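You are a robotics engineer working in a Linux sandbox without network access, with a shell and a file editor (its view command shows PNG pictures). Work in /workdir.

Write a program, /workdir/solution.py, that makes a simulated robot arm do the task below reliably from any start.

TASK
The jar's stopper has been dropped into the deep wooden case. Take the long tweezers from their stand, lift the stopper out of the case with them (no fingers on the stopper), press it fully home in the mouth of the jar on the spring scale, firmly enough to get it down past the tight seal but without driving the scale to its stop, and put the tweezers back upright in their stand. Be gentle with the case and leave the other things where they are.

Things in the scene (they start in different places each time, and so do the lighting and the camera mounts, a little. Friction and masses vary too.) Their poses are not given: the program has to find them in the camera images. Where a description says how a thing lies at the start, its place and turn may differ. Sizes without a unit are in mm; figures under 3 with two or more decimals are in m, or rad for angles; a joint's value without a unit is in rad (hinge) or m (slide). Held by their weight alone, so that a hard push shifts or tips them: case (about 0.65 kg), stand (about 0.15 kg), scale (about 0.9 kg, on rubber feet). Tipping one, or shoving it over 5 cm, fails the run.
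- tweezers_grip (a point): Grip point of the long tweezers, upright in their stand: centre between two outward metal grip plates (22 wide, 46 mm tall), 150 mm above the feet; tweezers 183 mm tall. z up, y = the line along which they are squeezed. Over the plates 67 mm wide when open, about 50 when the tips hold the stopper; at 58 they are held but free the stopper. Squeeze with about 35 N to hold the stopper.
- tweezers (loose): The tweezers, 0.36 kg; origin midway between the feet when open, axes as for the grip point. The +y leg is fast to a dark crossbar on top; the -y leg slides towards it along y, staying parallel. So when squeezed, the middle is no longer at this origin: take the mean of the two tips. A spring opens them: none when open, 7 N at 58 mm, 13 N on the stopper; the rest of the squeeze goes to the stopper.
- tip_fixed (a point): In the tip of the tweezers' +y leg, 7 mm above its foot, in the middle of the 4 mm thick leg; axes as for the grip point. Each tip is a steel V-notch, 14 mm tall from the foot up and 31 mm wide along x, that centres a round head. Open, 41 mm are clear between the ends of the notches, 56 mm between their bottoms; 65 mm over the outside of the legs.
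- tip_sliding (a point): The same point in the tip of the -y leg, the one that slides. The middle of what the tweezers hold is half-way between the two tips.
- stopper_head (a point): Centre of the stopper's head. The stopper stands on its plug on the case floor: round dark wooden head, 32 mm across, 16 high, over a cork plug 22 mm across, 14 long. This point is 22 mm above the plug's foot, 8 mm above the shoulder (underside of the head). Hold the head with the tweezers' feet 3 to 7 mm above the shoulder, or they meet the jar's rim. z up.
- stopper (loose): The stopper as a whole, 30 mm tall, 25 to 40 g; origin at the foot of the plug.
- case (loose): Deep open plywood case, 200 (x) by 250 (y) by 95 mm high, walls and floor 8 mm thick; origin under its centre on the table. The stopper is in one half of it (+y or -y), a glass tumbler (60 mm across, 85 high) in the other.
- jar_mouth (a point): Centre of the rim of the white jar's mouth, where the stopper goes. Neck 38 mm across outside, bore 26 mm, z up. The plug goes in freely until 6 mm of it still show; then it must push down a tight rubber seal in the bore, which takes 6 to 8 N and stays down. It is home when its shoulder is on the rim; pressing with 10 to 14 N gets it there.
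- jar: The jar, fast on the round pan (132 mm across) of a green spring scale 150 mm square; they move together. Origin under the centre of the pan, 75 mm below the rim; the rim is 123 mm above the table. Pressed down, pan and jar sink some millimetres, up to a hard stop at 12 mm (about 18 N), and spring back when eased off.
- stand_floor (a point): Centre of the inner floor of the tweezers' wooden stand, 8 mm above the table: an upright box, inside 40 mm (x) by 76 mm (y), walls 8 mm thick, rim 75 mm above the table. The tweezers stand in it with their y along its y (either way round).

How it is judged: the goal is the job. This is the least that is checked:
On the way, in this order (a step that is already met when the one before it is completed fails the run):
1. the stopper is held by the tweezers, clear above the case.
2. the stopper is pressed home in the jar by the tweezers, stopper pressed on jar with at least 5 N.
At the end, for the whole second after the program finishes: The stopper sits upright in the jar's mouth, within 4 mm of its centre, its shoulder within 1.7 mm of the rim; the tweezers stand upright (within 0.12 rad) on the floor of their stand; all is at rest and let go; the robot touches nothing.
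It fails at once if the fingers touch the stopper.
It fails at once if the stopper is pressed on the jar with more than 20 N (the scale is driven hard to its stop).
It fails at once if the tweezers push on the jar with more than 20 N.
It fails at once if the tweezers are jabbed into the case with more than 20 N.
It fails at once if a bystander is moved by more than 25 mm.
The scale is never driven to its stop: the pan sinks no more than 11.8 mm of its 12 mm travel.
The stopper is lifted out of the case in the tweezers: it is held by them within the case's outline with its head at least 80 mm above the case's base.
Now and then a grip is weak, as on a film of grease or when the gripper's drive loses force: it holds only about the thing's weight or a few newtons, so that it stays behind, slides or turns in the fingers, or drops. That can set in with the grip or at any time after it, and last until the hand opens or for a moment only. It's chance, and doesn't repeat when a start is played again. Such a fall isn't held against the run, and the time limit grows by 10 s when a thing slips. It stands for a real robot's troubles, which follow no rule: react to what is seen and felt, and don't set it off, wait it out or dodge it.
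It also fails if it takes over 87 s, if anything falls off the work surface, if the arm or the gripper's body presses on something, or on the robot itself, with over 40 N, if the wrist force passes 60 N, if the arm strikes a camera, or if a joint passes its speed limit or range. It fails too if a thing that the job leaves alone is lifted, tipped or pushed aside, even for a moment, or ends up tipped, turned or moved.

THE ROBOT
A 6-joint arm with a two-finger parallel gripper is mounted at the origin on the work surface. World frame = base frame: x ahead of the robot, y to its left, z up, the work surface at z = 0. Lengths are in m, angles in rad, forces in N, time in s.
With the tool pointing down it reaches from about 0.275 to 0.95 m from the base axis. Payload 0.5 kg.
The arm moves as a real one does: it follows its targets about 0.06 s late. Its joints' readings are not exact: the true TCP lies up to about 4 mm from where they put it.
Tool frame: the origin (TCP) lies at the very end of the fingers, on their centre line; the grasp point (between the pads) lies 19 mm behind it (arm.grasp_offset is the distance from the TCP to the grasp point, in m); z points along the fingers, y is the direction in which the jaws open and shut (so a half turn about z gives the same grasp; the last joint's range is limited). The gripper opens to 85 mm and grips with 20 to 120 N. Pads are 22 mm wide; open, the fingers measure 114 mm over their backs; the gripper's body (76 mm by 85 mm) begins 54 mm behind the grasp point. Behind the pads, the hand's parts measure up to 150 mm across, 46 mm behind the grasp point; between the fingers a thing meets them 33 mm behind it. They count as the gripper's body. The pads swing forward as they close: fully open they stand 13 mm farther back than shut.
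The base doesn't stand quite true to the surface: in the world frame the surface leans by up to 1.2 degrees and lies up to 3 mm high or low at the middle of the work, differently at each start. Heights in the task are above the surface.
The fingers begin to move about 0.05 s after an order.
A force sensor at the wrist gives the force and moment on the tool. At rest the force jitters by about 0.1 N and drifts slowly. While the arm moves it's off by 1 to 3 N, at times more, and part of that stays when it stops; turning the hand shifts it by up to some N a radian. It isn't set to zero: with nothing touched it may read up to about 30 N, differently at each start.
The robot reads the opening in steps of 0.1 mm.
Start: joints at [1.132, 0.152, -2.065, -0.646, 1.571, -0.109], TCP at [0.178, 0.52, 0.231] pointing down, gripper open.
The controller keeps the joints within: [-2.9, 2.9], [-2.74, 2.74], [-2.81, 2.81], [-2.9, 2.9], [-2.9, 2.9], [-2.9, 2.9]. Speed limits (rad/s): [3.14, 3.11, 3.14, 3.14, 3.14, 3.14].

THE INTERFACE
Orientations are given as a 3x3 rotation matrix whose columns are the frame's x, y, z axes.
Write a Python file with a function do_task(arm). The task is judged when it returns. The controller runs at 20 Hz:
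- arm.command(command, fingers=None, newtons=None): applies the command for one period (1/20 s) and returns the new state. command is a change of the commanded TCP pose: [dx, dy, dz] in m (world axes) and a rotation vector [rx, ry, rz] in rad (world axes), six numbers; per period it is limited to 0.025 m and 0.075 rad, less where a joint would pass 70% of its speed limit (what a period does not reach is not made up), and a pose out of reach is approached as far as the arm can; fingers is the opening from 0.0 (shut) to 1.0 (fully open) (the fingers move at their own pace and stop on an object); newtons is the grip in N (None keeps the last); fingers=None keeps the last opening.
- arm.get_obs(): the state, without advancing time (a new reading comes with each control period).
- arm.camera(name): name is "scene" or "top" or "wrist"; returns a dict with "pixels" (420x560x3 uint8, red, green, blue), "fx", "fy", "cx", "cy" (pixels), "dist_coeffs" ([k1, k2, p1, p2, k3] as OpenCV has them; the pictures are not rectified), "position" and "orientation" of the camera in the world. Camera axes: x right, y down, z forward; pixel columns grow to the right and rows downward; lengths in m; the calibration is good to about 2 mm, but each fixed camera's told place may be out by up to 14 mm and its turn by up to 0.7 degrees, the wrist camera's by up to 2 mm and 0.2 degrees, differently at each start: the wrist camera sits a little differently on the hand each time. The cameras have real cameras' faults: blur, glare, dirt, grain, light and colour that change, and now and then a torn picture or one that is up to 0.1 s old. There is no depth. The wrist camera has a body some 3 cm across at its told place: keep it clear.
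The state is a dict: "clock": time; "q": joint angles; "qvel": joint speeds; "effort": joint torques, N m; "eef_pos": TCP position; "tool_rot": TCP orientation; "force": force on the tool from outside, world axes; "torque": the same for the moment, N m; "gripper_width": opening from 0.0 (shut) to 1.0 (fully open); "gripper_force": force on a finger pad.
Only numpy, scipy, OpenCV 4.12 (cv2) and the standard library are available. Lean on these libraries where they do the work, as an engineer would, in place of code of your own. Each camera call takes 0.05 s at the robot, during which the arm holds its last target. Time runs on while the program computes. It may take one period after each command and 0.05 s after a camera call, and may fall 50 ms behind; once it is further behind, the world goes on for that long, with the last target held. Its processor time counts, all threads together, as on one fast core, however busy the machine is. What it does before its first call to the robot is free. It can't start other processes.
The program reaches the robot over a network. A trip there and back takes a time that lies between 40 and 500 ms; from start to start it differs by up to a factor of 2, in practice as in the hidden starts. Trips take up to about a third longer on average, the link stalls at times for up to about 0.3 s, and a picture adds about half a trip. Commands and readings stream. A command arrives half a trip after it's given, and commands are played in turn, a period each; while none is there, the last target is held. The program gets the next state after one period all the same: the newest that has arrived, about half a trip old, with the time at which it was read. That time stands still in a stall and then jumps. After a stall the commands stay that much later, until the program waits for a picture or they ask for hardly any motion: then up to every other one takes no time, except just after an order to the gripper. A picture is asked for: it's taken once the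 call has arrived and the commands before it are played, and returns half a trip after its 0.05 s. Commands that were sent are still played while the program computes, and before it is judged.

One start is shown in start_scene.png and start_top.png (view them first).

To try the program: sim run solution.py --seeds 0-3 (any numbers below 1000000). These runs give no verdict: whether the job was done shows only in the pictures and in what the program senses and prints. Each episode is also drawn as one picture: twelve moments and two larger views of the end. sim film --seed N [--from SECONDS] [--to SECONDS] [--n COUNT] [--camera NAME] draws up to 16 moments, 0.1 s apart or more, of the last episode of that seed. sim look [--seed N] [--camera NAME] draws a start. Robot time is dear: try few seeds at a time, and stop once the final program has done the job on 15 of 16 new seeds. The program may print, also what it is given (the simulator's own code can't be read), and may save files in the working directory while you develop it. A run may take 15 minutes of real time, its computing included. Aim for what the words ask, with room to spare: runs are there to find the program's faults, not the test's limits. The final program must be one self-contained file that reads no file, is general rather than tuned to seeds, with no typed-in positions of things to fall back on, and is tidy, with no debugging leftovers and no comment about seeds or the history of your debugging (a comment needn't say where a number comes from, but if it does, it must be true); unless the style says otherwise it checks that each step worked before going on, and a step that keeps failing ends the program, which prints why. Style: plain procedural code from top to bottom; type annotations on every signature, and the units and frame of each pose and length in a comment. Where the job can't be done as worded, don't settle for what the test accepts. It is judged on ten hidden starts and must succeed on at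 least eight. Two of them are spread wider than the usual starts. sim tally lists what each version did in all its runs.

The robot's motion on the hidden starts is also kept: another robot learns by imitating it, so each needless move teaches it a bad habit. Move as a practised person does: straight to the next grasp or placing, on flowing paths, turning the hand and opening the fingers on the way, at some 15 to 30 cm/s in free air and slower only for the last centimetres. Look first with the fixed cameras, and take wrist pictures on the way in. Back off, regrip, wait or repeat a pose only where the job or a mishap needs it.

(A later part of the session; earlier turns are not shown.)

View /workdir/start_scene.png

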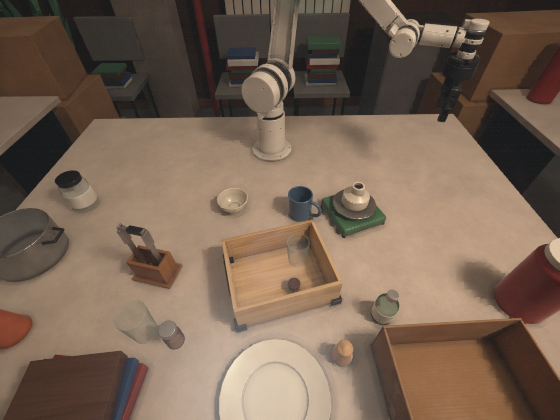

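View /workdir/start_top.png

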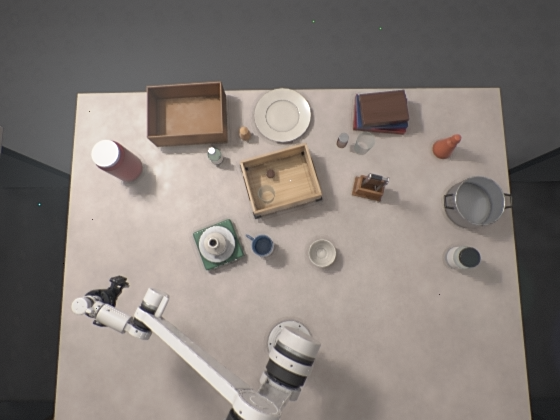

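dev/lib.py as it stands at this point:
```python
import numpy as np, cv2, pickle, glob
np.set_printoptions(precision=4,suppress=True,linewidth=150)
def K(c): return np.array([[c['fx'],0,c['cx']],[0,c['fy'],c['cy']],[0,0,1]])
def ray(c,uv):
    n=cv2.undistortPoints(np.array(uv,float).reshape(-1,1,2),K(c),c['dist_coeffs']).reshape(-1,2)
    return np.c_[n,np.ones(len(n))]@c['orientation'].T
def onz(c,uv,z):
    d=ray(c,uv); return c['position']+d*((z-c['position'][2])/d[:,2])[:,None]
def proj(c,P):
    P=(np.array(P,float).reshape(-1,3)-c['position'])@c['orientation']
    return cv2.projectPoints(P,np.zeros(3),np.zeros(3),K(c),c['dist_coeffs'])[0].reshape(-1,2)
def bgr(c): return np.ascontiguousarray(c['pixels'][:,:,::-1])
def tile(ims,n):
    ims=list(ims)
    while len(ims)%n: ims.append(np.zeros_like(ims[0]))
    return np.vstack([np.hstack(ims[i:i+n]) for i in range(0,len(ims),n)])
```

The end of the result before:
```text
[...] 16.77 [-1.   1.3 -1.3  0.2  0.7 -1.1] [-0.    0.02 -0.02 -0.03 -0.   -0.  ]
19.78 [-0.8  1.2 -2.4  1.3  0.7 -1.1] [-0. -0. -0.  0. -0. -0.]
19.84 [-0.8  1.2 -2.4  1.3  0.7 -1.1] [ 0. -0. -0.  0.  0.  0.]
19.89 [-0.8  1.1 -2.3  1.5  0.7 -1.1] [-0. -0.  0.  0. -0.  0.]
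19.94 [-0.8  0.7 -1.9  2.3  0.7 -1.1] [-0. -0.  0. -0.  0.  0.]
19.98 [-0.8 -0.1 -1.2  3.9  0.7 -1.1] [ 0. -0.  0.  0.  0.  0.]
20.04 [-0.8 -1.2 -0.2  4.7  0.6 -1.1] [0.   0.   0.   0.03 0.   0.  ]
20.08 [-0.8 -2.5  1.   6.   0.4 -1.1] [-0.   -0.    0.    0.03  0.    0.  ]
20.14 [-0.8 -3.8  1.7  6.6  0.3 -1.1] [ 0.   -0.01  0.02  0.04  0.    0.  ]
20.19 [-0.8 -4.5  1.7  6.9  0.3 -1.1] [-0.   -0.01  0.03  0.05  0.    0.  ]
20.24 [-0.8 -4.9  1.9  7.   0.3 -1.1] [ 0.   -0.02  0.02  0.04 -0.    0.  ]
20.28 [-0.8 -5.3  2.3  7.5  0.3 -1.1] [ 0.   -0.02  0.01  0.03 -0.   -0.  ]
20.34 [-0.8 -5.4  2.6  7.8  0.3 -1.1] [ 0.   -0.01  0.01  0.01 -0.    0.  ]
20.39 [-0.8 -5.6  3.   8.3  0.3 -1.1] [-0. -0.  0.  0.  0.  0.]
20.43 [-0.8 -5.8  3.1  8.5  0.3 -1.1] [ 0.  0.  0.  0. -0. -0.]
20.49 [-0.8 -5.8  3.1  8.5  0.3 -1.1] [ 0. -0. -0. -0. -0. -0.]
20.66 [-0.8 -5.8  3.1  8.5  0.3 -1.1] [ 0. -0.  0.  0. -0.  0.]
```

```bash
cd /workdir; cat > solution.py <<'E'
"""Lift the stopper out of the case with the tweezers, press it home in the jar, put the tweezers back.

Lengths are in m, angles in rad, forces in N and times in s. A pose is a 4x4 matrix. Frames:
  world     the robot's base, z up
  tool      origin at the TCP, z along the fingers, y across the jaws; the wrist camera is on its +x side
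  tweezers  origin midway between the grip plates, z up, +y towards the leg that carries the crossbar
  stopper   origin at the foot of the plug, z up
  stand, case, scale   origin under the centre, on the table, z up
"""
from __future__ import annotations

from dataclasses import dataclass
from typing import Any, Callable, Sequence

import cv2
import numpy as np
from scipy.optimize import least_squares
from scipy.spatial.transform import Rotation

Array = np.ndarray
Block = tuple[Array, Array]  # a box: its pose and its half sizes (m)
UP = np.array([0.0, 0.0, 1.0])

# Heights above the table (m).
FLOOR = 0.008  # inner floor of the stand and of the case
STAND_RIM = 0.075
CASE_RIM = 0.095
PAN_LIP = 0.055
JAR_RIM = 0.123
LEAN = 0.012  # usual lean of the table in the world frame (rad)

# Stopper frame (m).
SHOULDER = 0.014
HEAD_TOP = 0.030
HEAD_RADIUS = 0.016
BITE = 0.0065  # the tweezers' feet stand this far above the shoulder before they are squeezed

# Tweezers frame (m).
FEET = np.array([0.0, 0.0, -0.150])
GRASP_HEIGHT = -0.013  # z of the TCP when they are gripped, which keeps the crossbar off the palm

# Openings of the fingers (m) and their grip (N).
OPEN = 0.085
RELAXED = 0.067  # the tweezers, not squeezed
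CARRY = 0.058  # the tweezers are held, the stopper is free
PINCHED = 0.048  # the tips hold the stopper
PAD_SWING = 0.17  # the pads advance by this much (m) for each m that the opening narrows
SQUEEZE = 36.0

# Motion.
PERIOD = 0.05  # s
FAST, NEAR, SLOW, CREEP = 0.28, 0.15, 0.05, 0.014  # m/s
ACCELERATION = 0.7  # m/s^2
TURN_RATE = 1.0  # rad/s
INNER_REACH = 0.34  # paths keep this far (m) from the base axis

# Pressing.
SPRING = 1500.0  # the scale's spring (N/m)
PRESS = 12.0  # N
SEAL_TRAVEL = 0.006  # m
TRIES = 3


class Stuck(Exception):
    """A step has kept failing; the message says why."""


class Slipped(Exception):
    """The grip on the tweezers or on the stopper has given way."""


@dataclass
class View:
    """A picture with the lens distortion taken out."""
    image: Array  # logarithm of red, green and blue
    tint: Array  # how warm, how green and how light each pixel is, against its surroundings
    matrix: Array  # 3x4, world (m) to pixels
    eye: Array  # the camera's position, world (m)


@dataclass
class Robot:
    arm: Any
    state: dict  # the newest reading
    target: Array  # commanded tool pose, world
    hold: Array | None = None  # pose of the held tweezers at the CARRY opening, tool frame


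@dataclass
class Scene:
    """Poses in the world frame, kept up to date as better pictures come in."""
    stand: Array
    case: Array
    stopper: Array
    scale: Array


# ---------------------------------------------------------------- poses

def pose(position: Sequence[float] = (0, 0, 0), turn: Sequence[float] = (0, 0, 0)) -> Array:
    """The pose with this position (m) and rotation vector (rad)."""
    out = np.eye(4)
    out[:3, :3] = cv2.Rodrigues(np.array(turn, float))[0]
    out[:3, 3] = position
    return out


def carry(frame: Array, points: Array) -> Array:
    """Points (m) given in a frame, expressed in that frame's parent."""
    return points @ frame[:3, :3].T + frame[:3, 3]


def inverse(frame: Array) -> Array:
    return np.linalg.inv(frame)


def yaw_of(frame: Array) -> float:
    """Heading (rad) of a frame's y axis, counted from its parent's y axis."""
    return float(np.arctan2(-frame[0, 1], frame[1, 1]))


def facing_ahead(frame: Array) -> Array:
    """A world pose of a symmetric thing, given a half turn if its x axis points back at the robot."""
    return frame if frame[0, 0] >= 0 else frame @ pose(turn=np.pi * UP)


# ---------------------------------------------------------------- templates for searching
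# A template's rows are marks: x, y, z in the thing's frame (m), the direction across the edge (rad),
# and the weights given there to an edge, to warm colour, to green and to lightness.

def marks(x: Array, y: Array, z: float, across: Array, edge: float = 0.0, warm: float = 0.0,
          green: float = 0.0, light: float = 0.0) -> Array:
    weights = np.tile([edge, warm, green, light], (len(x), 1)) / len(x)
    return np.c_[x, y, np.full(len(x), z), across, weights]


def ring(radius: float, z: float, count: int, **weights: float) -> Array:
    """Marks on a level circle (m, the thing's frame)."""
    angle = (np.arange(count) + 0.5) * 2 * np.pi / count
    return marks(radius * np.cos(angle), radius * np.sin(angle), z, angle, **weights)


def oblong(half_x: float, half_y: float, z: float, count: int, mid_y: float = 0.0, **weights: float) -> Array:
    """Marks on a level rectangle (m, the thing's frame)."""
    along_x = max(1, round(count / 2 * half_x / (half_x + half_y)))
    along_y = count // 2 - along_x
    x = np.r_[half_x * np.linspace(-1, 1, 2 * along_x + 1)[1::2], np.full(along_y, half_x)]
    y = np.r_[np.full(along_x, half_y), half_y * np.linspace(-1, 1, 2 * along_y + 1)[1::2]]
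    across = np.r_[np.full(along_x, np.pi / 2), np.zeros(along_y)]
    return marks(np.r_[x, -x], mid_y + np.r_[y, -y], z, np.r_[across, across], **weights)


# As the fixed cameras see them.
CASE_FAR = np.vstack([
    oblong(0.100, 0.125, CASE_RIM, 36, edge=0.5), oblong(0.092, 0.117, CASE_RIM, 28, edge=0.2),
    oblong(0.085, 0.110, CASE_RIM, 12, warm=0.2), oblong(0.045, 0.060, CASE_RIM, 8, warm=0.2),
    oblong(0.125, 0.150, CASE_RIM, 12, warm=-0.15)])
STAND_FAR = np.vstack([
    oblong(0.028, 0.046, STAND_RIM, 16, edge=0.3), oblong(0.020, 0.038, STAND_RIM, 12, edge=0.2),
    oblong(0.024, 0.042, STAND_RIM, 12, warm=0.3), oblong(0.010, 0.025, STAND_RIM, 6, light=-0.1),
    oblong(0.036, 0.056, 0.004, 16, edge=0.3), oblong(0.030, 0.050, 0.004, 12, warm=0.2),
    oblong(0.060, 0.080, 0.040, 12, warm=-0.3),
    oblong(0.007, 0.030, 0.191, 10, edge=0.2), oblong(0.003, 0.020, 0.191, 6, light=-0.15)])
SCALE_FAR = np.vstack([
    ring(0.066, PAN_LIP, 24, edge=0.5), oblong(0.075, 0.075, 0.030, 24, edge=0.4), ring(0.087, 0.030, 4, green=0.3),
    ring(0.013, JAR_RIM, 8, edge=0.25), ring(0.005, JAR_RIM, 3, light=-0.15), ring(0.024, JAR_RIM, 6, light=0.15)])
HEAD = np.vstack([
    ring(HEAD_RADIUS, 0.028, 20, edge=0.6), ring(0.009, 0.028, 8, light=-0.7), ring(0.024, 0.028, 12, light=0.7)])

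# As the wrist camera sees them.
STAND_NEAR = np.vstack([
    oblong(0.028, 0.046, STAND_RIM, 40, edge=0.4), oblong(0.020, 0.038, STAND_RIM, 32, edge=0.3),
    oblong(0.023, 0.041, STAND_RIM, 24, warm=0.2, light=0.4), oblong(0.017, 0.035, STAND_RIM, 24, light=-0.4),
    oblong(0.036, 0.056, 0.004, 40, edge=0.4),
    oblong(0.033, 0.053, 0.004, 24, light=-0.4), oblong(0.040, 0.060, 0.004, 24, light=0.4)])
CROSSBAR = np.vstack([
    oblong(0.007, 0.018, 0.033, 24, 0.0095, edge=0.5), oblong(0.003, 0.014, 0.033, 12, 0.0095, light=-0.4),
    oblong(0.002, 0.006, 0.033, 4, -0.019, light=0.25), oblong(0.007, 0.0325, 0.033, 16, edge=0.2)])
CASE_NEAR = np.vstack([
    oblong(0.100, 0.125, CASE_RIM, 70, edge=0.5), oblong(0.092, 0.117, CASE_RIM, 70, edge=0.5)])
SCALE_NEAR = np.vstack([
    ring(0.066, PAN_LIP, 40, edge=0.5), ring(0.013, JAR_RIM, 16, edge=0.4),
    ring(0.007, JAR_RIM, 6, light=-0.3), ring(0.0165, JAR_RIM, 8, light=0.3)])


# ---------------------------------------------------------------- outlines for measuring
# An outline's rows are points on an edge: position (m) and direction in the thing's frame,
# and 1 where the inside is known to be the darker side, else 0.

def stroke(start: Array, end: Array, step: float) -> Array:
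    """Outline of a straight edge, with a point every step (m)."""
    length = np.linalg.norm(end - start)
    count = max(1, round(length / step))
    points = np.linspace(start, end, 2 * count + 1)[1::2]
    return np.c_[points, np.tile((end - start) / length, (count, 1)), np.zeros(count)]


def rectangle(half_x: float, half_y: float, z: float, step: float) -> Array:
    """Outline of a level rectangle (m, the thing's frame)."""
    corners = np.array([(half_x, half_y, z), (-half_x, half_y, z), (-half_x, -half_y, z), (half_x, -half_y, z)])
    return np.vstack([stroke(corners[i - 1], corners[i], step) for i in range(4)])


def circle(radius: float, z: float, count: int, dark_inside: bool) -> Array:
    """Outline of a level circle (m, the thing's frame)."""
    angle = np.arange(count) * 2 * np.pi / count
    cos, sin, one = np.cos(angle), np.sin(angle), np.ones(count)
    return np.c_[radius * cos, radius * sin, z * one, -sin, cos, 0 * one, dark_inside * one]


def cylinder(radius: float, z_facing: float, z_averted: float, eye: Array) -> Array:
    """Outline of a dark upright cylinder seen from eye (m, the thing's frame): two half circles."""
    outline = circle(radius, z_averted, 48, True)
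    outline[((eye[:2] - outline[:, :2]) * outline[:, :2]).sum(1) > 0, 2] = z_facing
    return outline


def block(x: Sequence[float], y: Sequence[float], z: Sequence[float]) -> Block:
    """The box between these limits (m)."""
    limits = np.array([x, y, z], float)
    return pose(limits.mean(1)), np.abs(limits[:, 1] - limits[:, 0]) / 2


def placed(frame: Array, blocks: Sequence[Block]) -> list[Block]:
    """Boxes given in a frame, expressed in that frame's parent."""
    return [(frame @ place, half) for place, half in blocks]


def tweezers_blocks(width: float) -> list[Block]:
    """Crossbar, plates, legs and notches at this width over the plates (m, tweezers frame)."""
    half = width / 2
    blocks = [block((-0.007, 0.007), (half - 0.042, half - 0.006), (0.021, 0.033))]
    for side in (-1, 1):
        blocks.append(block((-0.011, 0.011), (side * (half - 0.005), side * half), (-0.023, 0.023)))
        blocks.append(block((-0.006, 0.006), (side * (half - 0.005), side * (half - 0.001)), (-0.148, 0.033)))
        for end in (-1, 1):
            wing = pose((end * 0.0075, side * (half - 0.0086), -0.143), -end * side * 0.52 * UP)
            blocks.append((wing, np.array([0.008, 0.0013, 0.007])))
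    return blocks


def hand_blocks(tool: Array, width: float) -> list[Block]:
    """The fingers and the palm in the world frame, for a tool pose (world) and an opening (m)."""
    fingers = [block((-0.016, 0.016), (side * width / 2, side * 0.075), (-0.06, 0.0)) for side in (-1, 1)]
    return placed(tool, fingers + [block((-0.03, 0.03), (-0.09, 0.09), (-0.10, -0.05))])


def silhouettes(blocks: Sequence[Block], eye: Array) -> Array:
    """Outline of boxes as seen from eye (m, in the boxes' frame)."""
    strokes = []
    for place, half in blocks:
        seen_from = carry(inverse(place), eye)
        for axis, u, v in ((0, 1, 2), (1, 2, 0), (2, 0, 1)):
            for side_u, side_v in ((-1, -1), (-1, 1), (1, -1), (1, 1)):
                if (side_u * seen_from[u] > half[u]) != (side_v * seen_from[v] > half[v]):
                    ends = np.zeros((2, 3))
                    ends[:, axis], ends[:, u], ends[:, v] = (-half[axis], half[axis]), side_u * half[u], side_v * half[v]
                    strokes.append(stroke(*carry(place, ends), 0.006 if axis == 2 else 0.002))
    outline = np.vstack(strokes)
    return outline[~hidden(outline[:, :3], eye, blocks, -0.0003)]


def hidden(points: Array, eye: Array, blocks: Sequence[Block], margin: float) -> Array:
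    """Which points lie behind one of the boxes, grown by margin (m); all in one frame."""
    behind = np.zeros(len(points), bool)
    for place, half in blocks:
        start = carry(inverse(place), eye)
        run = carry(inverse(place), points) - start + 1e-12
        crossings = (np.array([-1, 1])[:, None, None] * (half + margin) - start) / run
        enter, leave = crossings.min(0).max(1), crossings.max(0).min(1)
        behind |= (enter < leave) & (enter < 1) & (leave > 0)
    return behind


STAND_OUTLINE = np.vstack([rectangle(0.028, 0.046, STAND_RIM, 0.003), rectangle(0.020, 0.038, STAND_RIM, 0.003),
                           rectangle(0.036, 0.056, 0.004, 0.005)])
STAND_WALLS = ([block((side * 0.028, side * 0.020), (-0.046, 0.046), (0, STAND_RIM)) for side in (-1, 1)]
               + [block((-0.028, 0.028), (side * 0.046, side * 0.038), (0, STAND_RIM)) for side in (-1, 1)])
CASE_OUTLINE = np.vstack([rectangle(0.100, 0.125, CASE_RIM, 0.006), rectangle(0.092, 0.117, CASE_RIM, 0.006)])
PAN_OUTLINE = circle(0.066, PAN_LIP, 100, False)


# ---------------------------------------------------------------- pictures

def make_view(shot: dict) -> View:
    lens = np.array([[shot["fx"], 0, shot["cx"]], [0, shot["fy"], shot["cy"]], [0, 0, 1]])
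    pixels = cv2.undistort(np.ascontiguousarray(shot["pixels"]), lens, np.asarray(shot["dist_coeffs"]))
    image = np.log(cv2.GaussianBlur(pixels.astype(np.float32), (0, 0), 0.7) + 30)
    ground = cv2.medianBlur(cv2.resize(pixels, None, fx=0.25, fy=0.25, interpolation=cv2.INTER_AREA), 41)
    red, green, blue = cv2.split(image - cv2.resize(np.log(ground.astype(np.float32) + 30), pixels.shape[1::-1]))
    tint = cv2.merge([np.clip((red - blue) / 0.35, 0, 1), np.clip((green - red) / 0.2, 0, 1), green])
    turn, eye = np.asarray(shot["orientation"]), np.asarray(shot["position"])
    return View(image, tint, lens @ np.c_[turn.T, -turn.T @ eye], eye)


def project(view: View, points: Array) -> Array:
    """Pixels (column, row) of world points (m)."""
    scaled = points @ view.matrix[:, :3].T + view.matrix[:, 3]
    return scaled[..., :2] / scaled[..., 2:]


def edge_field(image: Array) -> list[Array]:
    """Cosine and sine of twice the gradient's angle from the row axis, scaled by how crisp the edge is."""
    down, right = cv2.Sobel(image, -1, 0, 1, scale=1 / 8), cv2.Sobel(image, -1, 1, 0, scale=1 / 8)
    dd, rr, dr = (cv2.GaussianBlur(cv2.transform(product, np.ones((1, 3))), (0, 0), 0.6)
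                  for product in (down * down, right * right, down * right))
    energy = dd + rr
    norm = 0.7 * energy + 0.6 * cv2.blur(energy, (7, 7)) + 3 * np.median(energy[::4, ::4]) + 4e-4
    return [(dd - rr) / norm, 2 * dr / norm]


def sweep(view: View, template: Array, low: Array, high: Array, cell: float, yaws: Array) -> Array:
    """Score of a template for each yaw (rad) and each cell (m) between the corners low and high (world x, y, m)."""
    pad = int(np.hypot(template[:, 0], template[:, 1]).max() / cell) + 2
    rows, columns = np.round((high - low) / cell).astype(int) + 1
    layers = {}
    for z in np.unique(template[:, 2]):
        warp = view.matrix @ np.array([[0, cell, low[0] - pad * cell], [cell, 0, low[1] - pad * cell],
                                       [0, 0, z], [0, 0, 1]])
        image, tint, inside = (cv2.warpPerspective(source, warp, (columns + 2 * pad, rows + 2 * pad),
                                                   flags=cv2.INTER_LINEAR | cv2.WARP_INVERSE_MAP)
                               for source in (view.image, view.tint, np.ones(view.image.shape[:2], np.uint8)))
        inside = cv2.erode(inside, np.ones((7, 7), np.uint8))
        layers[z] = [field * inside for field in edge_field(image)] + list(cv2.split(tint))
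    scores = np.zeros((len(yaws), rows, columns), np.float32)
    for score, yaw in zip(scores, yaws):
        cells = np.round(carry(pose(turn=yaw * UP), template[:, :3])[:, :2] / cell).astype(int) + pad
        angle = 2 * (template[:, 3] + yaw)
        weights = np.c_[template[:, 4] * np.cos(angle), template[:, 4] * np.sin(angle), template[:, 5:]]
        for mark, channel in zip(*np.nonzero(np.abs(weights) > 1e-4)):
            i, j = cells[mark]
            cv2.scaleAdd(layers[template[mark, 2]][channel][i:i + rows, j:j + columns], weights[mark, channel],
                         score, score)
    return scores


def seek(view: View, template: Array, near: Array, span: float | Sequence[float], cell: float,
         turn: float = 0.0, turn_step: float = 1.0) -> tuple[Array, float]:
    """The best level pose (world) within span (m) and turn (rad) of the pose near (world), and its score."""
    yaws = yaw_of(near) + np.arange(-turn, turn + turn_step / 2, turn_step)
    low, high = near[:2, 3] - span, near[:2, 3] + span
    scores = sweep(view, template + np.r_[0, 0, near[2, 3], np.zeros(5)], low, high, cell, yaws)
    k, i, j = np.unravel_index(scores.argmax(), scores.shape)
    return pose((low[0] + i * cell, low[1] + j * cell, near[2, 3]), yaws[k] * UP), float(scores.max())


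def edge_normals(view: View, outline: Array, frame: Array) -> tuple[Array, Array]:
    """Pixels of an outline at a world pose, and the unit vectors across it in the picture."""
    pixels = project(view, carry(frame, outline[:, :3]))
    along = project(view, carry(frame, outline[:, :3] + 0.001 * outline[:, 3:6])) - pixels
    return pixels, along[:, ::-1] * [-1, 1] / np.linalg.norm(along, axis=1, keepdims=True)


def nearest_edges(view: View, pixels: Array, normals: Array, dark_inside: Array,
                  reach: float) -> tuple[Array, Array]:
    """For each pixel, the clearest edge within reach (pixels) along its normal, and the trust in it (0 to 1)."""
    steps = np.arange(-reach - 1, reach + 1.01, 0.5)
    places = (pixels[:, None] + steps[:, None] * normals[:, None]).astype(np.float32)
    profile = np.exp(cv2.remap(view.image, places, None, cv2.INTER_LINEAR))
    slope = (profile[:, 2:] - profile[:, :-2]) / profile.mean(1, keepdims=True)
    strength = np.linalg.norm(slope, axis=2) * (dark_inside[:, None] * slope.sum(2) >= 0)
    peaks = (strength[:, 1:-1] >= strength[:, :-2]) & (strength[:, 1:-1] > strength[:, 2:])
    best = (peaks * strength[:, 1:-1] * np.exp(-0.5 * (steps[2:-2] / reach) ** 2)).argmax(1)
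    row = np.arange(len(best))
    before, peak, after = (strength[row, best + i] for i in range(3))
    offset = steps[best + 2] + np.clip(0.25 * (after - before) / np.maximum(2 * peak - before - after, 1e-6), -0.25, 0.25)
    return pixels + offset[:, None] * normals, (peaks[row, best] & (peak > 0.025)) * peak / (peak + 0.08)


def fit(view: View, outline: Array, guess: Array, spread: Sequence[float],
        in_front: Sequence[Block] = ()) -> tuple[Array, float]:
    """Lay an outline on the picture's edges. Returns its pose (world) and the share of it that was seen.

    spread says how far the pose may be from guess (world): shift (m) and turn (rad) in the thing's frame.
    """
    points = carry(guess, outline[:, :3])
    pixels = project(view, points)
    framed = (pixels > 8).all(1) & (pixels < np.array(view.image.shape[1::-1]) - 8).all(1)
    outline = outline[framed & ~hidden(points, view.eye, in_front, 0.002)]
    if len(outline) < 10:
        return guess, 0.0

    def moved(change: Array) -> Array:
        return guess @ pose(*(change * spread).reshape(2, 3))

    def misses(change: Array) -> Array:
        return ((project(view, carry(moved(change), outline[:, :3])) - found) * normals).sum(1)

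    def residuals(change: Array) -> Array:
        return np.r_[misses(change) * weights, change]

    change = np.zeros(6)
    for reach in (4.0, 2.5, 1.5):  # pixels
        pixels, normals = edge_normals(view, outline, moved(change))
        found, trust = nearest_edges(view, pixels, normals, outline[:, 6], reach)
        for tolerance in (reach / 2, reach / 4):
            weights = trust / np.sqrt(1 + (misses(change) / tolerance) ** 2)
            change = least_squares(residuals, change, method="lm", max_nfev=8).x
    return moved(change), float(np.mean((trust > 0) & (np.abs(misses(change)) < 1)))


# ---------------------------------------------------------------- finding the things

def find_on_table(views: Sequence[View], template: Array, symmetry: float, turn_step: float,
                  case: Array | None = None) -> tuple[Array, float]:
    """Search the arm's reach in both fixed views, outside the case if its pose is given. Returns a world pose."""
    low, high, cell = np.array([0.18, -0.62]), np.array([0.76, 0.62]), 0.004  # world x, y (m)
    yaws = np.arange(0, symmetry, turn_step)
    first, second = (sweep(view, template, low, high, cell, yaws) for view in views)
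    disagreement = np.ones((19, 19), np.uint8)  # cells; the cameras are told their places only roughly
    both = first + np.array([cv2.dilate(score, disagreement) for score in second])
    if case is not None:
        grid = np.stack([*np.indices(first.shape[1:]), np.zeros(first.shape[1:])], -1) * cell + np.r_[low, 0]
        both[:, (np.abs(carry(inverse(case), grid)[..., :2]) < (0.115, 0.140)).all(-1)] = 0
    k, i, j = np.unravel_index(both.argmax(), both.shape)
    rough = pose((low[0] + i * cell, low[1] + j * cell, 0), yaws[k] * UP)
    return facing_ahead(rough), float(both.max()) / 2


def refine_in_both(views: Sequence[View], template: Array, rough: Array) -> list[Array]:
    """A thing's world pose according to each of the two fixed views."""
    return [seek(view, template, rough, span, 0.003, 0.18, 0.03)[0] for view, span in zip(views, (0.009, 0.039))]


def mean_pose(poses: Sequence[Array]) -> Array:
    """The mean of level world poses that differ little."""
    return pose(np.mean([p[:3, 3] for p in poses], 0), np.mean([yaw_of(p) for p in poses]) * UP)


def survey(robot: Robot) -> Scene:
    """Find everything roughly with the fixed cameras."""
    for _ in range(TRIES):
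        views = [make_view(robot.arm.camera(name)) for name in ("top", "scene")]
        case, case_score = find_on_table(views, CASE_FAR, np.pi, np.pi / 30)
        stand, stand_score = find_on_table(views, STAND_FAR, np.pi, np.pi / 15, case)
        scale, scale_score = find_on_table(views, SCALE_FAR, np.pi / 2, np.pi / 12, case)
        cases = refine_in_both(views, CASE_FAR, case)
        in_case, stopper_score = find_in_case(views[0], cases[0])
        print("survey", case_score, stand_score, scale_score, stopper_score)  #DBG
        if min(case_score, stand_score, scale_score, stopper_score) > 0.4:
            case = mean_pose(cases)
            return Scene(mean_pose(refine_in_both(views, STAND_FAR, stand)), case, case @ pose(in_case),
                         mean_pose(refine_in_both(views, SCALE_FAR, scale)))
    raise Stuck("the fixed cameras do not show the case, the stopper, the stand and the scale")


def find_in_case(view: View, case: Array) -> tuple[Array, float]:
    """The stopper's position (m, case frame) for a case at this world pose, and its score."""
    local = View(view.image, view.tint, view.matrix @ case, carry(inverse(case), view.eye))
    stopper, score = seek(local, HEAD, pose(FLOOR * UP), (0.070, 0.096), 0.002)
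    return stopper[:3, 3], score


def find_stand(view: View, near: Array, span: float, in_front: Sequence[Block]) -> tuple[Array, float]:
    """The stand's world pose in a wrist view, within span (m) of near (world), and the share seen."""
    rough, _ = seek(view, STAND_NEAR, near, span, 0.001, 0.2, 0.04)
    upright = placed(rough @ pose(FLOOR * UP - FEET), tweezers_blocks(RELAXED)) if not in_front[3:] else []
    walls = placed(rough, [block((-0.025, 0.025), (-0.043, 0.043), (0.0, STAND_RIM - 0.003))])
    return fit(view, STAND_OUTLINE, rough, (0.003, 0.003, 0.005, LEAN, LEAN, 0.03), [*in_front, *upright, *walls])


def find_standing_tweezers(view: View, stand: Array, in_front: Sequence[Block]) -> tuple[Array, float]:
    """The world pose of the tweezers upright in the stand (world pose), and the share seen."""
    rough, _ = max((seek(view, CROSSBAR, stand @ pose(FLOOR * UP - FEET, way * UP), 0.009, 0.0006, 0.12, 0.04)
                    for way in (0.0, np.pi)), key=lambda found: found[1])
    outline = silhouettes(tweezers_blocks(RELAXED), carry(inverse(rough), view.eye))
    return fit(view, outline, rough, (0.002, 0.002, 0.001, LEAN, LEAN, 0.03), [*in_front, *placed(stand, STAND_WALLS)])


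def find_held_tweezers(view: View, expected: Array, width: float) -> tuple[Array, float]:
    """The world pose of the tweezers in the fingers, which may have slid or turned from expected (world)."""
    blocks = tweezers_blocks(width)
    outline = silhouettes(blocks, carry(inverse(expected), view.eye))
    field = cv2.merge(edge_field(view.image))
    normals = edge_normals(view, outline, expected)[1]
    wanted = np.c_[normals[:, 1] ** 2 - normals[:, 0] ** 2, 2 * normals[:, 0] * normals[:, 1]]
    tweezers, seen = expected, 0.0
    for side, down, tilt in ((0.003, 0.004, 0.06), (0.007, 0.024, 0.36)):  # m, m, rad; tweezers frame
        shifts = np.mgrid[-side:side + 1e-4:0.001, 0:1, -down:min(down, 0.012) + 1e-4:0.001].reshape(3, -1).T
        best_score, rough = -np.inf, expected
        for pitch in np.arange(-tilt, tilt + 0.01, 0.02):
            points = carry(expected, carry(pose(turn=(0, pitch, 0)), outline[:, :3]) + shifts[:, None])
            met = cv2.remap(field, project(view, points).astype(np.float32), None, cv2.INTER_LINEAR)
            scores = np.einsum("spc,pc->s", met, wanted) / len(outline)
            if scores.max() > best_score:
                best_score, rough = scores.max(), expected @ pose(shifts[scores.argmax()], (0, pitch, 0))
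        tweezers, seen = fit(view, silhouettes(blocks, carry(inverse(rough), view.eye)), rough,
                             (0.0015, 0.002, 0.0015, 0.004, 0.02, 0.004))
        print("  held", side, round(best_score, 2), round(seen, 2), show(inverse(expected) @ tweezers))  #DBG
        if seen > 0.5:
            break
    return tweezers, seen


def fit_stopper(view: View, guess: Array, in_front: Sequence[Block]) -> tuple[Array, float]:
    """The stopper's world pose at the height and lean of guess (world), and the share seen."""
    outline = cylinder(HEAD_RADIUS, SHOULDER, HEAD_TOP, carry(inverse(guess), view.eye))
    return fit(view, outline, guess, (0.003, 0.003, 0.0003, 0.001, 0.001, 0.001), in_front)


def find_stopper(view: View, scene: Scene, in_front: Sequence[Block]) -> tuple[Array, Array, float]:
    """World poses of the case and of the stopper on its floor in a wrist view, and the share of the stopper seen."""
    rough, score = seek(view, HEAD, scene.stopper, 0.035, 0.001)
    case = pose(rough[:3, 3] - scene.stopper[:3, 3]) @ scene.case
    case, sc = seek(view, CASE_NEAR, case, 0.009, 0.001, 0.06, 0.01)
    case, seen = fit(view, CASE_OUTLINE, case, (0.003, 0.003, 0.004, LEAN, LEAN, 0.02), in_front)
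    print("  case", round(score, 2), round(sc, 2), round(seen, 2), show(case))  #DBG
    rough[2, 3] = carry(case, np.r_[carry(inverse(case), rough[:3, 3])[:2], FLOOR])[2]
    return case, *fit_stopper(view, rough, in_front)


def find_scale(view: View, near: Array, in_front: Sequence[Block]) -> tuple[Array, float]:
    """The scale's world pose in a wrist view: its height from the pan, its centre from the jar's bore."""
    rough, score = seek(view, SCALE_NEAR, near, 0.035, 0.001)
    pan, pan_seen = fit(view, PAN_OUTLINE, rough, (0.003, 0.003, 0.005, 0.001, 0.001, 0.001), in_front)
    bore = cylinder(0.013, JAR_RIM, JAR_RIM - 0.004, carry(inverse(pan), view.eye))
    scale, bore_seen = fit(view, bore, pan, (0.002, 0.002, 0.0003, 0.001, 0.001, 0.001), in_front)
    print("  scale", round(score, 2), round(pan_seen, 2), round(bore_seen, 2), show(pan), show(scale))  #DBG
    return scale, min(pan_seen, bore_seen)


# ---------------------------------------------------------------- moving

def tool_pose(robot: Robot) -> Array:
    """The measured tool pose (world)."""
    tool = pose(robot.state["eef_pos"])
    tool[:3, :3] = robot.state["tool_rot"]
    return tool


def opening(robot: Robot) -> float:
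    """The measured opening of the fingers (m)."""
    return robot.state["gripper_width"] * OPEN


def swing(width: float) -> Array:
    """How the pads stand at this opening (m), relative to the CARRY opening (tool frame)."""
    return pose(PAD_SWING * (CARRY - width) * UP)


def step(robot: Robot, target: Array, width: float | None = None) -> None:
    """Command a tool pose (world), and if given an opening (m), for one period."""
    turn = Rotation.from_matrix(target[:3, :3] @ robot.target[:3, :3].T).as_rotvec()
    fingers = None if width is None else width / OPEN
    robot.state = robot.arm.command(np.r_[target[:3, 3] - robot.target[:3, 3], turn], fingers, SQUEEZE)
    robot.target = target.copy()
    if robot.hold is not None and robot.state["gripper_force"] < 1.0:
        raise Slipped("the tweezers have left the fingers")


def rounded_path(corners: Sequence[Array], speeds: Sequence[float]) -> tuple[Array, Array]:
    """Closely spaced points (world, m) through the corners, rounded off, and the speed allowed at each (m/s)."""
    legs = np.diff(corners, axis=0)
    lengths = np.maximum(np.linalg.norm(legs, axis=1), 1e-6)
    cuts = np.r_[0, np.minimum(np.minimum(lengths[:-1], lengths[1:]) / 2, 0.12), 0]
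    points, limits = [], []
    for i, (leg, length) in enumerate(zip(legs, lengths)):
        start, end = corners[i] + leg * cuts[i] / length, corners[i + 1] - leg * cuts[i + 1] / length
        points.append(np.linspace(start, end, 2 + int(length / 0.002)))
        limits.append(np.full(len(points[-1]), speeds[i]))
        if cuts[i + 1] > 0:
            onward = corners[i + 1] + legs[i + 1] * cuts[i + 1] / lengths[i + 1]
            share = np.linspace(0, 1, 41)[1:-1, None]
            points.append((1 - share) ** 2 * end + 2 * share * (1 - share) * corners[i + 1] + share ** 2 * onward)
            bend = np.linalg.norm(leg / length - legs[i + 1] / lengths[i + 1]) + 1e-6
            through = np.sqrt(2 * ACCELERATION * cuts[i + 1] / bend)
            limits.append(np.minimum(through, np.where(share[:, 0] < 0.5, speeds[i], speeds[i + 1])))
    return np.vstack(points), np.concatenate(limits)


def glide(robot: Robot, goal: Array, speeds: Sequence[float], via: Sequence[Array] = (),
          stop: Callable[[], bool] | None = None) -> bool:
    """Flow through the via points (TCP, world, m) to a tool pose (world), with one speed (m/s) for each leg.

    The hand turns on the longest leg. Returns False if stop() cut the move short.
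    """
    start = robot.target
    corners = [start[:3, 3], *via, goal[:3, 3]]
    points, limits = rounded_path(corners, speeds)
    gaps = np.linalg.norm(np.diff(points, axis=0), axis=1) + 1e-9
    travelled = np.r_[0, np.cumsum(gaps)]
    turn = Rotation.from_matrix(goal[:3, :3] @ start[:3, :3].T).as_rotvec()
    turning = travelled[-1] * (0.5 if stop else 1.0)
    limits = np.minimum(limits, TURN_RATE * turning / (np.linalg.norm(turn) + 1e-6))
    limits[[0, -1]] = 0.002
    reachable = limits ** 2 + 2 * ACCELERATION * np.abs(travelled[:, None] - travelled)
    speed = np.sqrt(reachable.min(1))
    times = np.r_[0, np.cumsum(2 * gaps / (speed[:-1] + speed[1:]))]
    ticks = np.arange(-1, times[-1] / PERIOD + 3) * PERIOD
    for distance in np.convolve(np.interp(ticks, times, travelled), np.ones(3) / 3, "valid"):
        target = pose(turn=turn * min(distance / turning, 1.0)) @ start
        target[:3, 3] = [np.interp(distance, travelled, points[:, axis]) for axis in range(3)]
        step(robot, target)
        if stop is not None and stop():
            return False
    return True


def cross_table(robot: Robot, goal: Array, rise_to: float | None = None) -> None:
    """Go to a tool pose (world) through free air, first straight up if a TCP height (world, m) is given."""
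    here = robot.target[:3, 3]
    via, speeds = [], [FAST]
    if rise_to is not None:
        here = np.r_[here[:2], rise_to]
        via, speeds = [here], [NEAR, FAST]
    line = np.linspace(here, goal[:3, 3], 41)
    radii = np.hypot(line[:, 0], line[:, 1])
    if radii.min() < min(INNER_REACH, radii[0], radii[-1]):
        detour = line[radii.argmin()] * np.r_[np.full(2, (INNER_REACH + 0.01) / radii.min()), 1]
        via, speeds = via + [detour], speeds + [FAST]
    glide(robot, goal, speeds, via)


def settle(robot: Robot) -> None:
    """Hold the target until the arm has caught up with it."""
    for _ in range(14):
        before = robot.state
        step(robot, robot.target)
        off = np.linalg.norm(robot.state["eef_pos"] - robot.target[:3, 3])
        if robot.state["clock"] > before["clock"] and off < 0.005 and np.abs(robot.state["qvel"]).max() < 0.025:
            return


def move_fingers(robot: Robot, width: float, duration: float) -> None:
    """Take the fingers to an opening (m) over a duration (s), and wait until they have stopped."""
    for ordered in np.linspace(opening(robot), width, round(duration / PERIOD) + 1)[1:]:
        step(robot, robot.target, ordered)
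    for waited in range(16):
        before, was = robot.state["clock"], opening(robot)
        step(robot, robot.target)
        still = robot.state["clock"] > before and abs(opening(robot) - was) < 0.0003
        arrived = abs(opening(robot) - width) < 0.001 or robot.state["gripper_force"] > 0.8 * SQUEEZE
        if still and arrived and (waited > 0 or width == OPEN):
            return


def look(robot: Robot) -> View:
    """A wrist picture, taken at rest."""
    settle(robot)
    view = make_view(robot.arm.camera("wrist"))
    robot.state = robot.arm.get_obs()
    return view


def see_hold(robot: Robot, view: View) -> tuple[Array, list[Block]]:
    """Measure how the tweezers sit in the fingers. Returns their pose and the boxes that block the view (world)."""
    tool, width = tool_pose(robot), opening(robot)
    tweezers, seen = find_held_tweezers(view, tool @ swing(width) @ robot.hold, width)
    if seen > 0.4:
        robot.hold = inverse(tool @ swing(width)) @ tweezers
    tweezers = tool @ swing(width) @ robot.hold
    return tweezers, hand_blocks(tool, width) + placed(tweezers, tweezers_blocks(width))


def tool_for(robot: Robot, point: Array, place: Array, yaw: float, width: float = CARRY) -> Array:
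    """The tool pose (world) that has the tweezers upright, with a point of theirs (m) at place (world, m).

    yaw (rad) is the heading of the hand, and width (m) its opening.
    """
    turned = np.pi if robot.hold[0, 0] < 0 else 0.0
    return pose(place, (yaw + turned) * UP) @ pose(-point) @ inverse(swing(width) @ robot.hold)


def pointing_down(position: Array, yaw: float) -> Array:
    """The tool pose (world) with the TCP at position (world, m) and the camera on the side of heading yaw (rad)."""
    return pose(position, yaw * UP) @ pose(turn=(np.pi, 0, 0))


def pushed_up(robot: Robot, newtons: float) -> Callable[[], bool]:
    """A test of whether the upward force on the tool has grown by so many N from now."""
    rest = robot.state["force"][2]
    return lambda: robot.state["force"][2] - rest > newtons


# ---------------------------------------------------------------- the job

def take_tweezers(robot: Robot, scene: Scene) -> None:
    """Look at the tweezers from above and grip them by their plates."""
    cross_table(robot, pointing_down(carry(scene.stand, np.array([0.010, 0.0, 0.232])), yaw_of(scene.stand)))
    for _ in range(TRIES):
        view = look(robot)
        hand = hand_blocks(tool_pose(robot), OPEN)
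        stand, stand_seen = find_stand(view, scene.stand, 0.035, hand)
        tweezers, seen = find_standing_tweezers(view, stand, hand)
        print("stand", show(scene.stand), show(stand), round(stand_seen, 2), show(inverse(stand) @ tweezers), round(seen, 2))  #DBG
        if stand_seen > 0.65 and seen > 0.45:
            break
    else:
        raise Stuck("the tweezers are not to be seen upright in their stand")
    correction = pose(stand[:3, 3] - scene.stand[:3, 3])
    scene.stand = stand
    scene.case, scene.stopper, scene.scale = (correction @ p for p in (scene.case, scene.stopper, scene.scale))

    grasp = pointing_down(carry(tweezers, GRASP_HEIGHT * UP), yaw_of(facing_ahead(tweezers)))
    place = grasp[:3, 3]
    if not glide(robot, grasp, (NEAR, NEAR, 2 * SLOW), (place + 0.055 * UP, place + 0.02 * UP), pushed_up(robot, 8.0)):
        raise Stuck("the fingers met something on the way down to the tweezers")
    move_fingers(robot, CARRY, 0.35)
    if robot.state["gripper_force"] < 2.0:
        raise Stuck("the fingers closed on nothing")
    robot.hold = inverse(grasp) @ tweezers
    robot.hold[1, 3] = 0.0


def take_stopper(robot: Robot, scene: Scene) -> float:
    """Lower the tips round the stopper's head and squeeze. Returns the z of its foot in the tweezers frame (m)."""
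    yaw = yaw_of(scene.stand)
    over = scene.stopper[:3, 3] + carry(pose(turn=yaw * UP), np.array([-0.025, 0.0, 0.125]))
    goal = tool_for(robot, FEET, over, yaw)
    cross_table(robot, goal, goal[2, 3] + 0.015)
    for _ in range(TRIES):
        view = look(robot)
        _, in_front = see_hold(robot, view)
        case, stopper, seen = find_stopper(view, scene, in_front)
        print("stopper", show(scene.stopper), show(stopper), round(seen, 2))  #DBG
        if seen > 0.6:
            break
    else:
        raise Stuck("the stopper is not to be seen in the case")
    scene.scale = pose(stopper[:3, 3] - scene.stopper[:3, 3]) @ scene.scale
    scene.case, scene.stopper = case, stopper

    goal = tool_for(robot, FEET, stopper[:3, 3] + (SHOULDER + BITE) * UP, yaw)
    place = goal[:3, 3]
    if not glide(robot, goal, (NEAR, NEAR, SLOW), (place + 0.08 * UP, place + 0.018 * UP), pushed_up(robot, 4.5)):
        raise Stuck("the tips met something on the way down to the stopper")
    move_fingers(robot, PINCHED - 0.008, 0.3)
    print("pinch", opening(robot), robot.state["gripper_force"], show(inverse(goal) @ tool_pose(robot)))  #DBG
    return carry(inverse(tool_pose(robot) @ swing(opening(robot)) @ robot.hold), stopper[:3, 3])[2]


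def press_home(robot: Robot, scene: Scene, foot_z: float) -> None:
    """Carry the stopper, whose foot is at foot_z (m, tweezers frame), to the jar and press it home."""
    yaw, width = yaw_of(scene.stand), opening(robot)
    mouth = carry(scene.scale, JAR_RIM * UP)
    back = robot.target[:3, 3] - mouth
    over = mouth + carry(pose(turn=yaw * UP), np.array([-0.040, 0.0, 0.030])) + 0.02 * back / np.linalg.norm(back) * (1, 1, 0)
    goal = tool_for(robot, foot_z * UP, over, yaw, width)
    cross_table(robot, goal, goal[2, 3])
    for _ in range(TRIES):
        view = look(robot)
        tweezers, in_front = see_hold(robot, view)
        stopper, stopper_seen = fit_stopper(view, tweezers @ pose(foot_z * UP), [])
        scale, seen = find_scale(view, scene.scale, in_front + placed(stopper, [block((-0.016, 0.016), (-0.016, 0.016), (0, HEAD_TOP))]))
        print("jar", show(scene.scale), round(seen, 2), show(inverse(tweezers) @ stopper), round(stopper_seen, 2))  #DBG
        if seen > 0.45 and stopper_seen > 0.45:
            break
    else:
        raise Stuck("the jar's mouth or the stopper is not to be seen")
    scene.scale = scale
    mouth = carry(scale, JAR_RIM * UP)
    foot = carry(inverse(tweezers), stopper[:3, 3])
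    foot_in_tool = carry(swing(width) @ robot.hold, foot)
    goal = tool_for(robot, foot, mouth + 0.009 * UP, yaw, width)
    glide(robot, goal, (NEAR, SLOW), (goal[:3, 3] + 0.012 * UP,))

    def steer(rise: float) -> float:
        off = mouth - carry(tool_pose(robot), foot_in_tool)
        print("   %.2f" % robot.state["clock"], np.round(-off * 1e3, 1), np.round(robot.state["force"] - f0, 1), round(opening(robot) * 1e3, 1))  #DBG
        step(robot, pose(np.r_[np.clip(0.15 * off[:2], -0.0005, 0.0005), rise]) @ robot.target)
        return carry(tool_pose(robot), foot_in_tool)[2] - mouth[2]

    f0 = robot.state["force"]  #DBG
    steer(-0.0005)
    steer(-0.0007)
    free, track = [], []
    for _ in range(120):
        force = robot.state["force"][2] - (np.median(free) if free else robot.state["force"][2])
        lead = robot.state["eef_pos"][2] - robot.target[2, 3]
        height = steer(-np.clip((PRESS - force) / SPRING + 0.002 - lead, 0.00005, 0.001))
        if height > 0.002 or len(free) < 3:
            free.append(robot.state["force"][2])
        track.append((height, robot.state["force"][2] - np.median(free)))
        if track[-1][1] > PRESS - 0.7:
            break
    for _ in range(3):
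        steer(0.0)
    for _ in range(40):
        steer(0.001)
        if robot.state["force"][2] - np.median(free) < 4.0:
            break
    track = np.array(track)
    first = track[np.argmax(track[:, 1] > 3)]
    print("press: first contact", first[0] + first[1] / SPRING, "home", track[-1, 0] + track[-1, 1] / SPRING)  #DBG
    steer(0.0)
    steer(0.0)
    move_fingers(robot, CARRY, 0.2)


def return_tweezers(robot: Robot, scene: Scene) -> None:
    """Stand the tweezers on the floor of their stand, let go and lift the hand clear."""
    yaw = yaw_of(scene.stand)
    goal = tool_for(robot, FEET, carry(scene.stand, (STAND_RIM + 0.05) * UP), yaw)
    cross_table(robot, goal, robot.target[2, 3] + 0.06)
    for _ in range(TRIES):
        view = look(robot)
        _, in_front = see_hold(robot, view)
        stand, seen = find_stand(view, scene.stand, 0.015, in_front)
        print("stand again", show(stand), round(seen, 2))  #DBG
        if seen > 0.65:
            scene.stand = stand
            break
    goal = tool_for(robot, FEET, carry(scene.stand, (FLOOR - 0.006) * UP), yaw_of(scene.stand))
    place = goal[:3, 3]
    touch, bump = pushed_up(robot, 2.5), pushed_up(robot, 5.0)
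    glide(robot, goal, (NEAR, NEAR, SLOW, CREEP), (place + 0.095 * UP, place + 0.022 * UP, place + 0.010 * UP),
          lambda: bump() or (robot.state["eef_pos"][2] < place[2] + 0.012 and touch()))
    print("placed at", robot.state["eef_pos"] - place - 0.006 * UP)  #DBG
    robot.hold = None
    move_fingers(robot, OPEN, 0.35)
    glide(robot, pose(0.08 * UP) @ robot.target, (NEAR,))
    view = look(robot)
    hand = hand_blocks(tool_pose(robot), OPEN)
    stand, stand_seen = find_stand(view, scene.stand, 0.015, hand)
    tweezers, seen = find_standing_tweezers(view, stand, hand)
    print("end", show(stand), round(stand_seen, 2), show(inverse(stand) @ tweezers), round(seen, 2))  #DBG


def do_task(arm: Any) -> None:
    robot = Robot(arm, arm.get_obs(), np.eye(4))
    robot.target = tool_pose(robot)
    try:
        scene = survey(robot)
        take_tweezers(robot, scene)
        foot_z = take_stopper(robot, scene)
        press_home(robot, scene, foot_z)
        return_tweezers(robot, scene)
    except (Stuck, Slipped) as why:
        print("Stopped:", why)
E
cat > dev/wrap.py <<'E'


# ---- development wrapper
import pickle as _pk, time as _tm, traceback as _tb
np.set_printoptions(precision=4, suppress=True, linewidth=200)
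def show(F): return '%s%s' % (np.round(F[:3, 3] * 1e3, 1), np.round(Rotation.from_matrix(F[:3, :3]).as_rotvec(), 3))
class _Spy:
    def __init__(s, arm): s.arm, s.log, s.pics = arm, [], []
    def get_obs(s): return s.arm.get_obs()
    def command(s, c, f=None, n=None):
        o = s.arm.command(c, f, n); s.log.append((np.array(c), f, o)); return o
    def camera(s, name):
        c = s.arm.camera(name); s.pics.append((name, c, s.arm.get_obs())); return c
_real = do_task
def do_task(arm):
    spy = _Spy(arm)
    try: _real(spy)
    except Exception: print(_tb.format_exc())
    name = '/workdir/dev/data/r_%d.pkl' % int(_tm.time() * 1e3 % 1e9)
    print('LOG', name, 'clock', arm.get_obs()['clock'])
    spy.camera('scene'); spy.camera('top')
    _pk.dump((spy.pics, spy.log), open(name, 'wb'))
E
cat > dev/go.sh <<'E'
#!/bin/bash
cd /workdir; cat ${SRC:-solution.py} dev/wrap.py > dev/run.py; sim run dev/run.py --seeds $1 | tee -a dev/all.log
E
chmod +x dev/go.sh; cat solution.py dev/wrap.py > dev/run.py; cd dev; cat > t6.py <<'E'
from lib import *
import run as S,time
for f in sorted(glob.glob('data/p0_*')):
    d=pickle.load(open(f,'rb'))
    class A:
        camera=staticmethod(lambda n:d[n])
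    t=time.process_time();s=S.survey(S.Robot(A,{},None));print('   ',*[S.show(p) for p in (s.stand,s.case,s.stopper,s.scale)],S.carry(S.inverse(s.case),s.stopper[:3,3]),'%.2f'%(time.process_time()-t))
E
python3 t6.py
```

```text
survey 0.7376160621643066 1.0737606287002563 1.009216547012329 0.9070109724998474
    [ 396.5 -387.     0. ][0.    0.    0.134] [491.  -37.5   0. ][ 0.     0.    -0.045] [532.3 -97.4   8. ][ 0.     0.    -0.045] [432.  257.5   0. ][0.    0.    1.182] [ 0.044 -0.058  0.008] 0.43
survey 0.7855196595191956 1.039113998413086 1.1073721647262573 0.911887526512146
    [ 413.5 -321.     0. ][ 0.    0.   -0.09] [518.5 -71.5   0. ][0.    0.    0.135] [ 550.8 -101.4    8. ][0.    0.    0.135] [507. 403.   0.][0.    0.    0.015] [ 0.028 -0.034  0.008] 0.49
survey 0.7612717151641846 1.0241421461105347 1.1937735080718994 0.692057192325592
    [ 470.5 -367.5    0. ][ 0.     0.    -0.254] [549. 118.   0.][ 0.     0.    -0.075] [516.5 166.6   8. ][ 0.     0.    -0.075] [470. 427.   0.][ 0.     0.    -0.045] [-0.036  0.046  0.008] 0.51
survey 0.727243185043335 1.0105326175689697 1.2627067565917969 0.5189799666404724
    [462.5 325.5   0. ][ 0.     0.    -0.105] [512.  67.   0.][ 0.     0.    -0.254] [490.  149.2   8. ][ 0.     0.    -0.254] [ 501.5 -275.     0. ][0.    0.    0.307] [-0.042  0.074  0.008] 0.52
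survey 0.831998884677887 1.1334173679351807 1.0710737705230713 0.8092806339263916
    [ 607.  -333.5    0. ][ 0.     0.    -0.269] [ 474.  -101.5    0. ][0.   0.   0.09] [ 440.1 -170.8    8. ][0.   0.   0.09] [491.  328.5   0. ][0.   0.   0.03] [-0.04  -0.066  0.008] 0.57
survey 0.7640622854232788 1.061002254486084 1.1719157695770264 0.919223964214325
    [350.5 282.5   0. ][ 0.     0.    -0.359] [526.   77.5   0. ][0.    0.    0.135] [502.7  25.9   8. ][0.    0.    0.135] [ 470. -291.    0.][0.    0.    1.429] [-0.03  -0.048  0.008] 0.54
survey 0.7319700717926025 1.018133282661438 1.049050211906433 0.7956998348236084
    [489. 284.   0.][ 0.     0.    -0.105] [471.5  57.5   0. ][0.    0.    0.194] [463.4  88.5   8. ][0.    0.    0.194] [ 334.5 -281.     0. ][0.    0.    1.324] [-0.002  0.032  0.008] 0.50
survey 0.8446440696716309 1.0574204921722412 1.1160829067230225 0.554077684879303
    [ 612. -302.    0.][0.    0.    0.299] [482. 106.   0.][ 0.     0.    -0.075] [534.9 170.2   8. ][ 0.     0.    -0.075] [477.  404.5   0. ][0.    0.    1.414] [0.048 0.068 0.008] 0.54
survey 0.7687632441520691 1.0850493907928467 1.0233060121536255 0.9016030430793762
    [ 450. -329.    0.][0.    0.    0.239] [590.  42.   0.][0. 0. 0.] [606.  82.   8.][0. 0. 0.] [364.  377.5   0. ][0.    0.    1.384] [0.016 0.04  0.008] 0.57
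survey 0.7389580011367798 0.9762762784957886 1.1929216384887695 0.7814228534698486
    [380. 337.   0.][0.    0.    0.314] [478. -88.   0.][0.    0.    0.209] [442.5 -36.3   8. ][0.    0.    0.209] [ 459.5 -365.5    0. ][0.    0.    1.249] [-0.024  0.058  0.008] 0.50
survey 0.687208890914917 1.0792170763015747 1.11343514919281 0.7789168357849121
    [479.5 353.5   0. ][ 0.     0.    -0.284] [ 494. -102.    0.][ 0.     0.    -0.688] [556.1 -83.1   8. ][ 0.     0.    -0.688] [ 407.5 -431.5    0. ][0.   0.   0.03] [0.036 0.054 0.008] 0.49
survey 0.7167917490005493 0.9532551169395447 1.2084026336669922 0.893661618232727
    [ 415.  -307.5    0. ][ 0.     0.    -0.329] [598.  70.   0.][ 0.     0.    -0.179] [626.2 113.7   8. ][ 0.     0.    -0.179] [413.  401.5   0. ][0. 0. 0.] [0.02  0.048 0.008] 0.46
survey 0.7668997049331665 0.9332274198532104 1.0724395513534546 0.7332918643951416
    [ 507.  -320.5    0. ][ 0.     0.    -0.404] [587.5 -87.    0. ][ 0.     0.    -0.389] [570.3 -60.5   8. ][ 0.     0.    -0.389] [401.5 452.5   0. ][0.    0.    0.277] [-0.026  0.018  0.008] 0.48
survey 0.7497813701629639 1.0916550159454346 1.1451071500778198 0.5570963621139526
    [523. 257.   0.][0.    0.    0.164] [543.   -8.5   0. ][0.    0.    0.239] [555.4 -50.8   8. ][0.    0.    0.239] [ 562.5 -377.5    0. ][0.    0.    1.204] [ 0.002 -0.044  0.008] 0.51
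```

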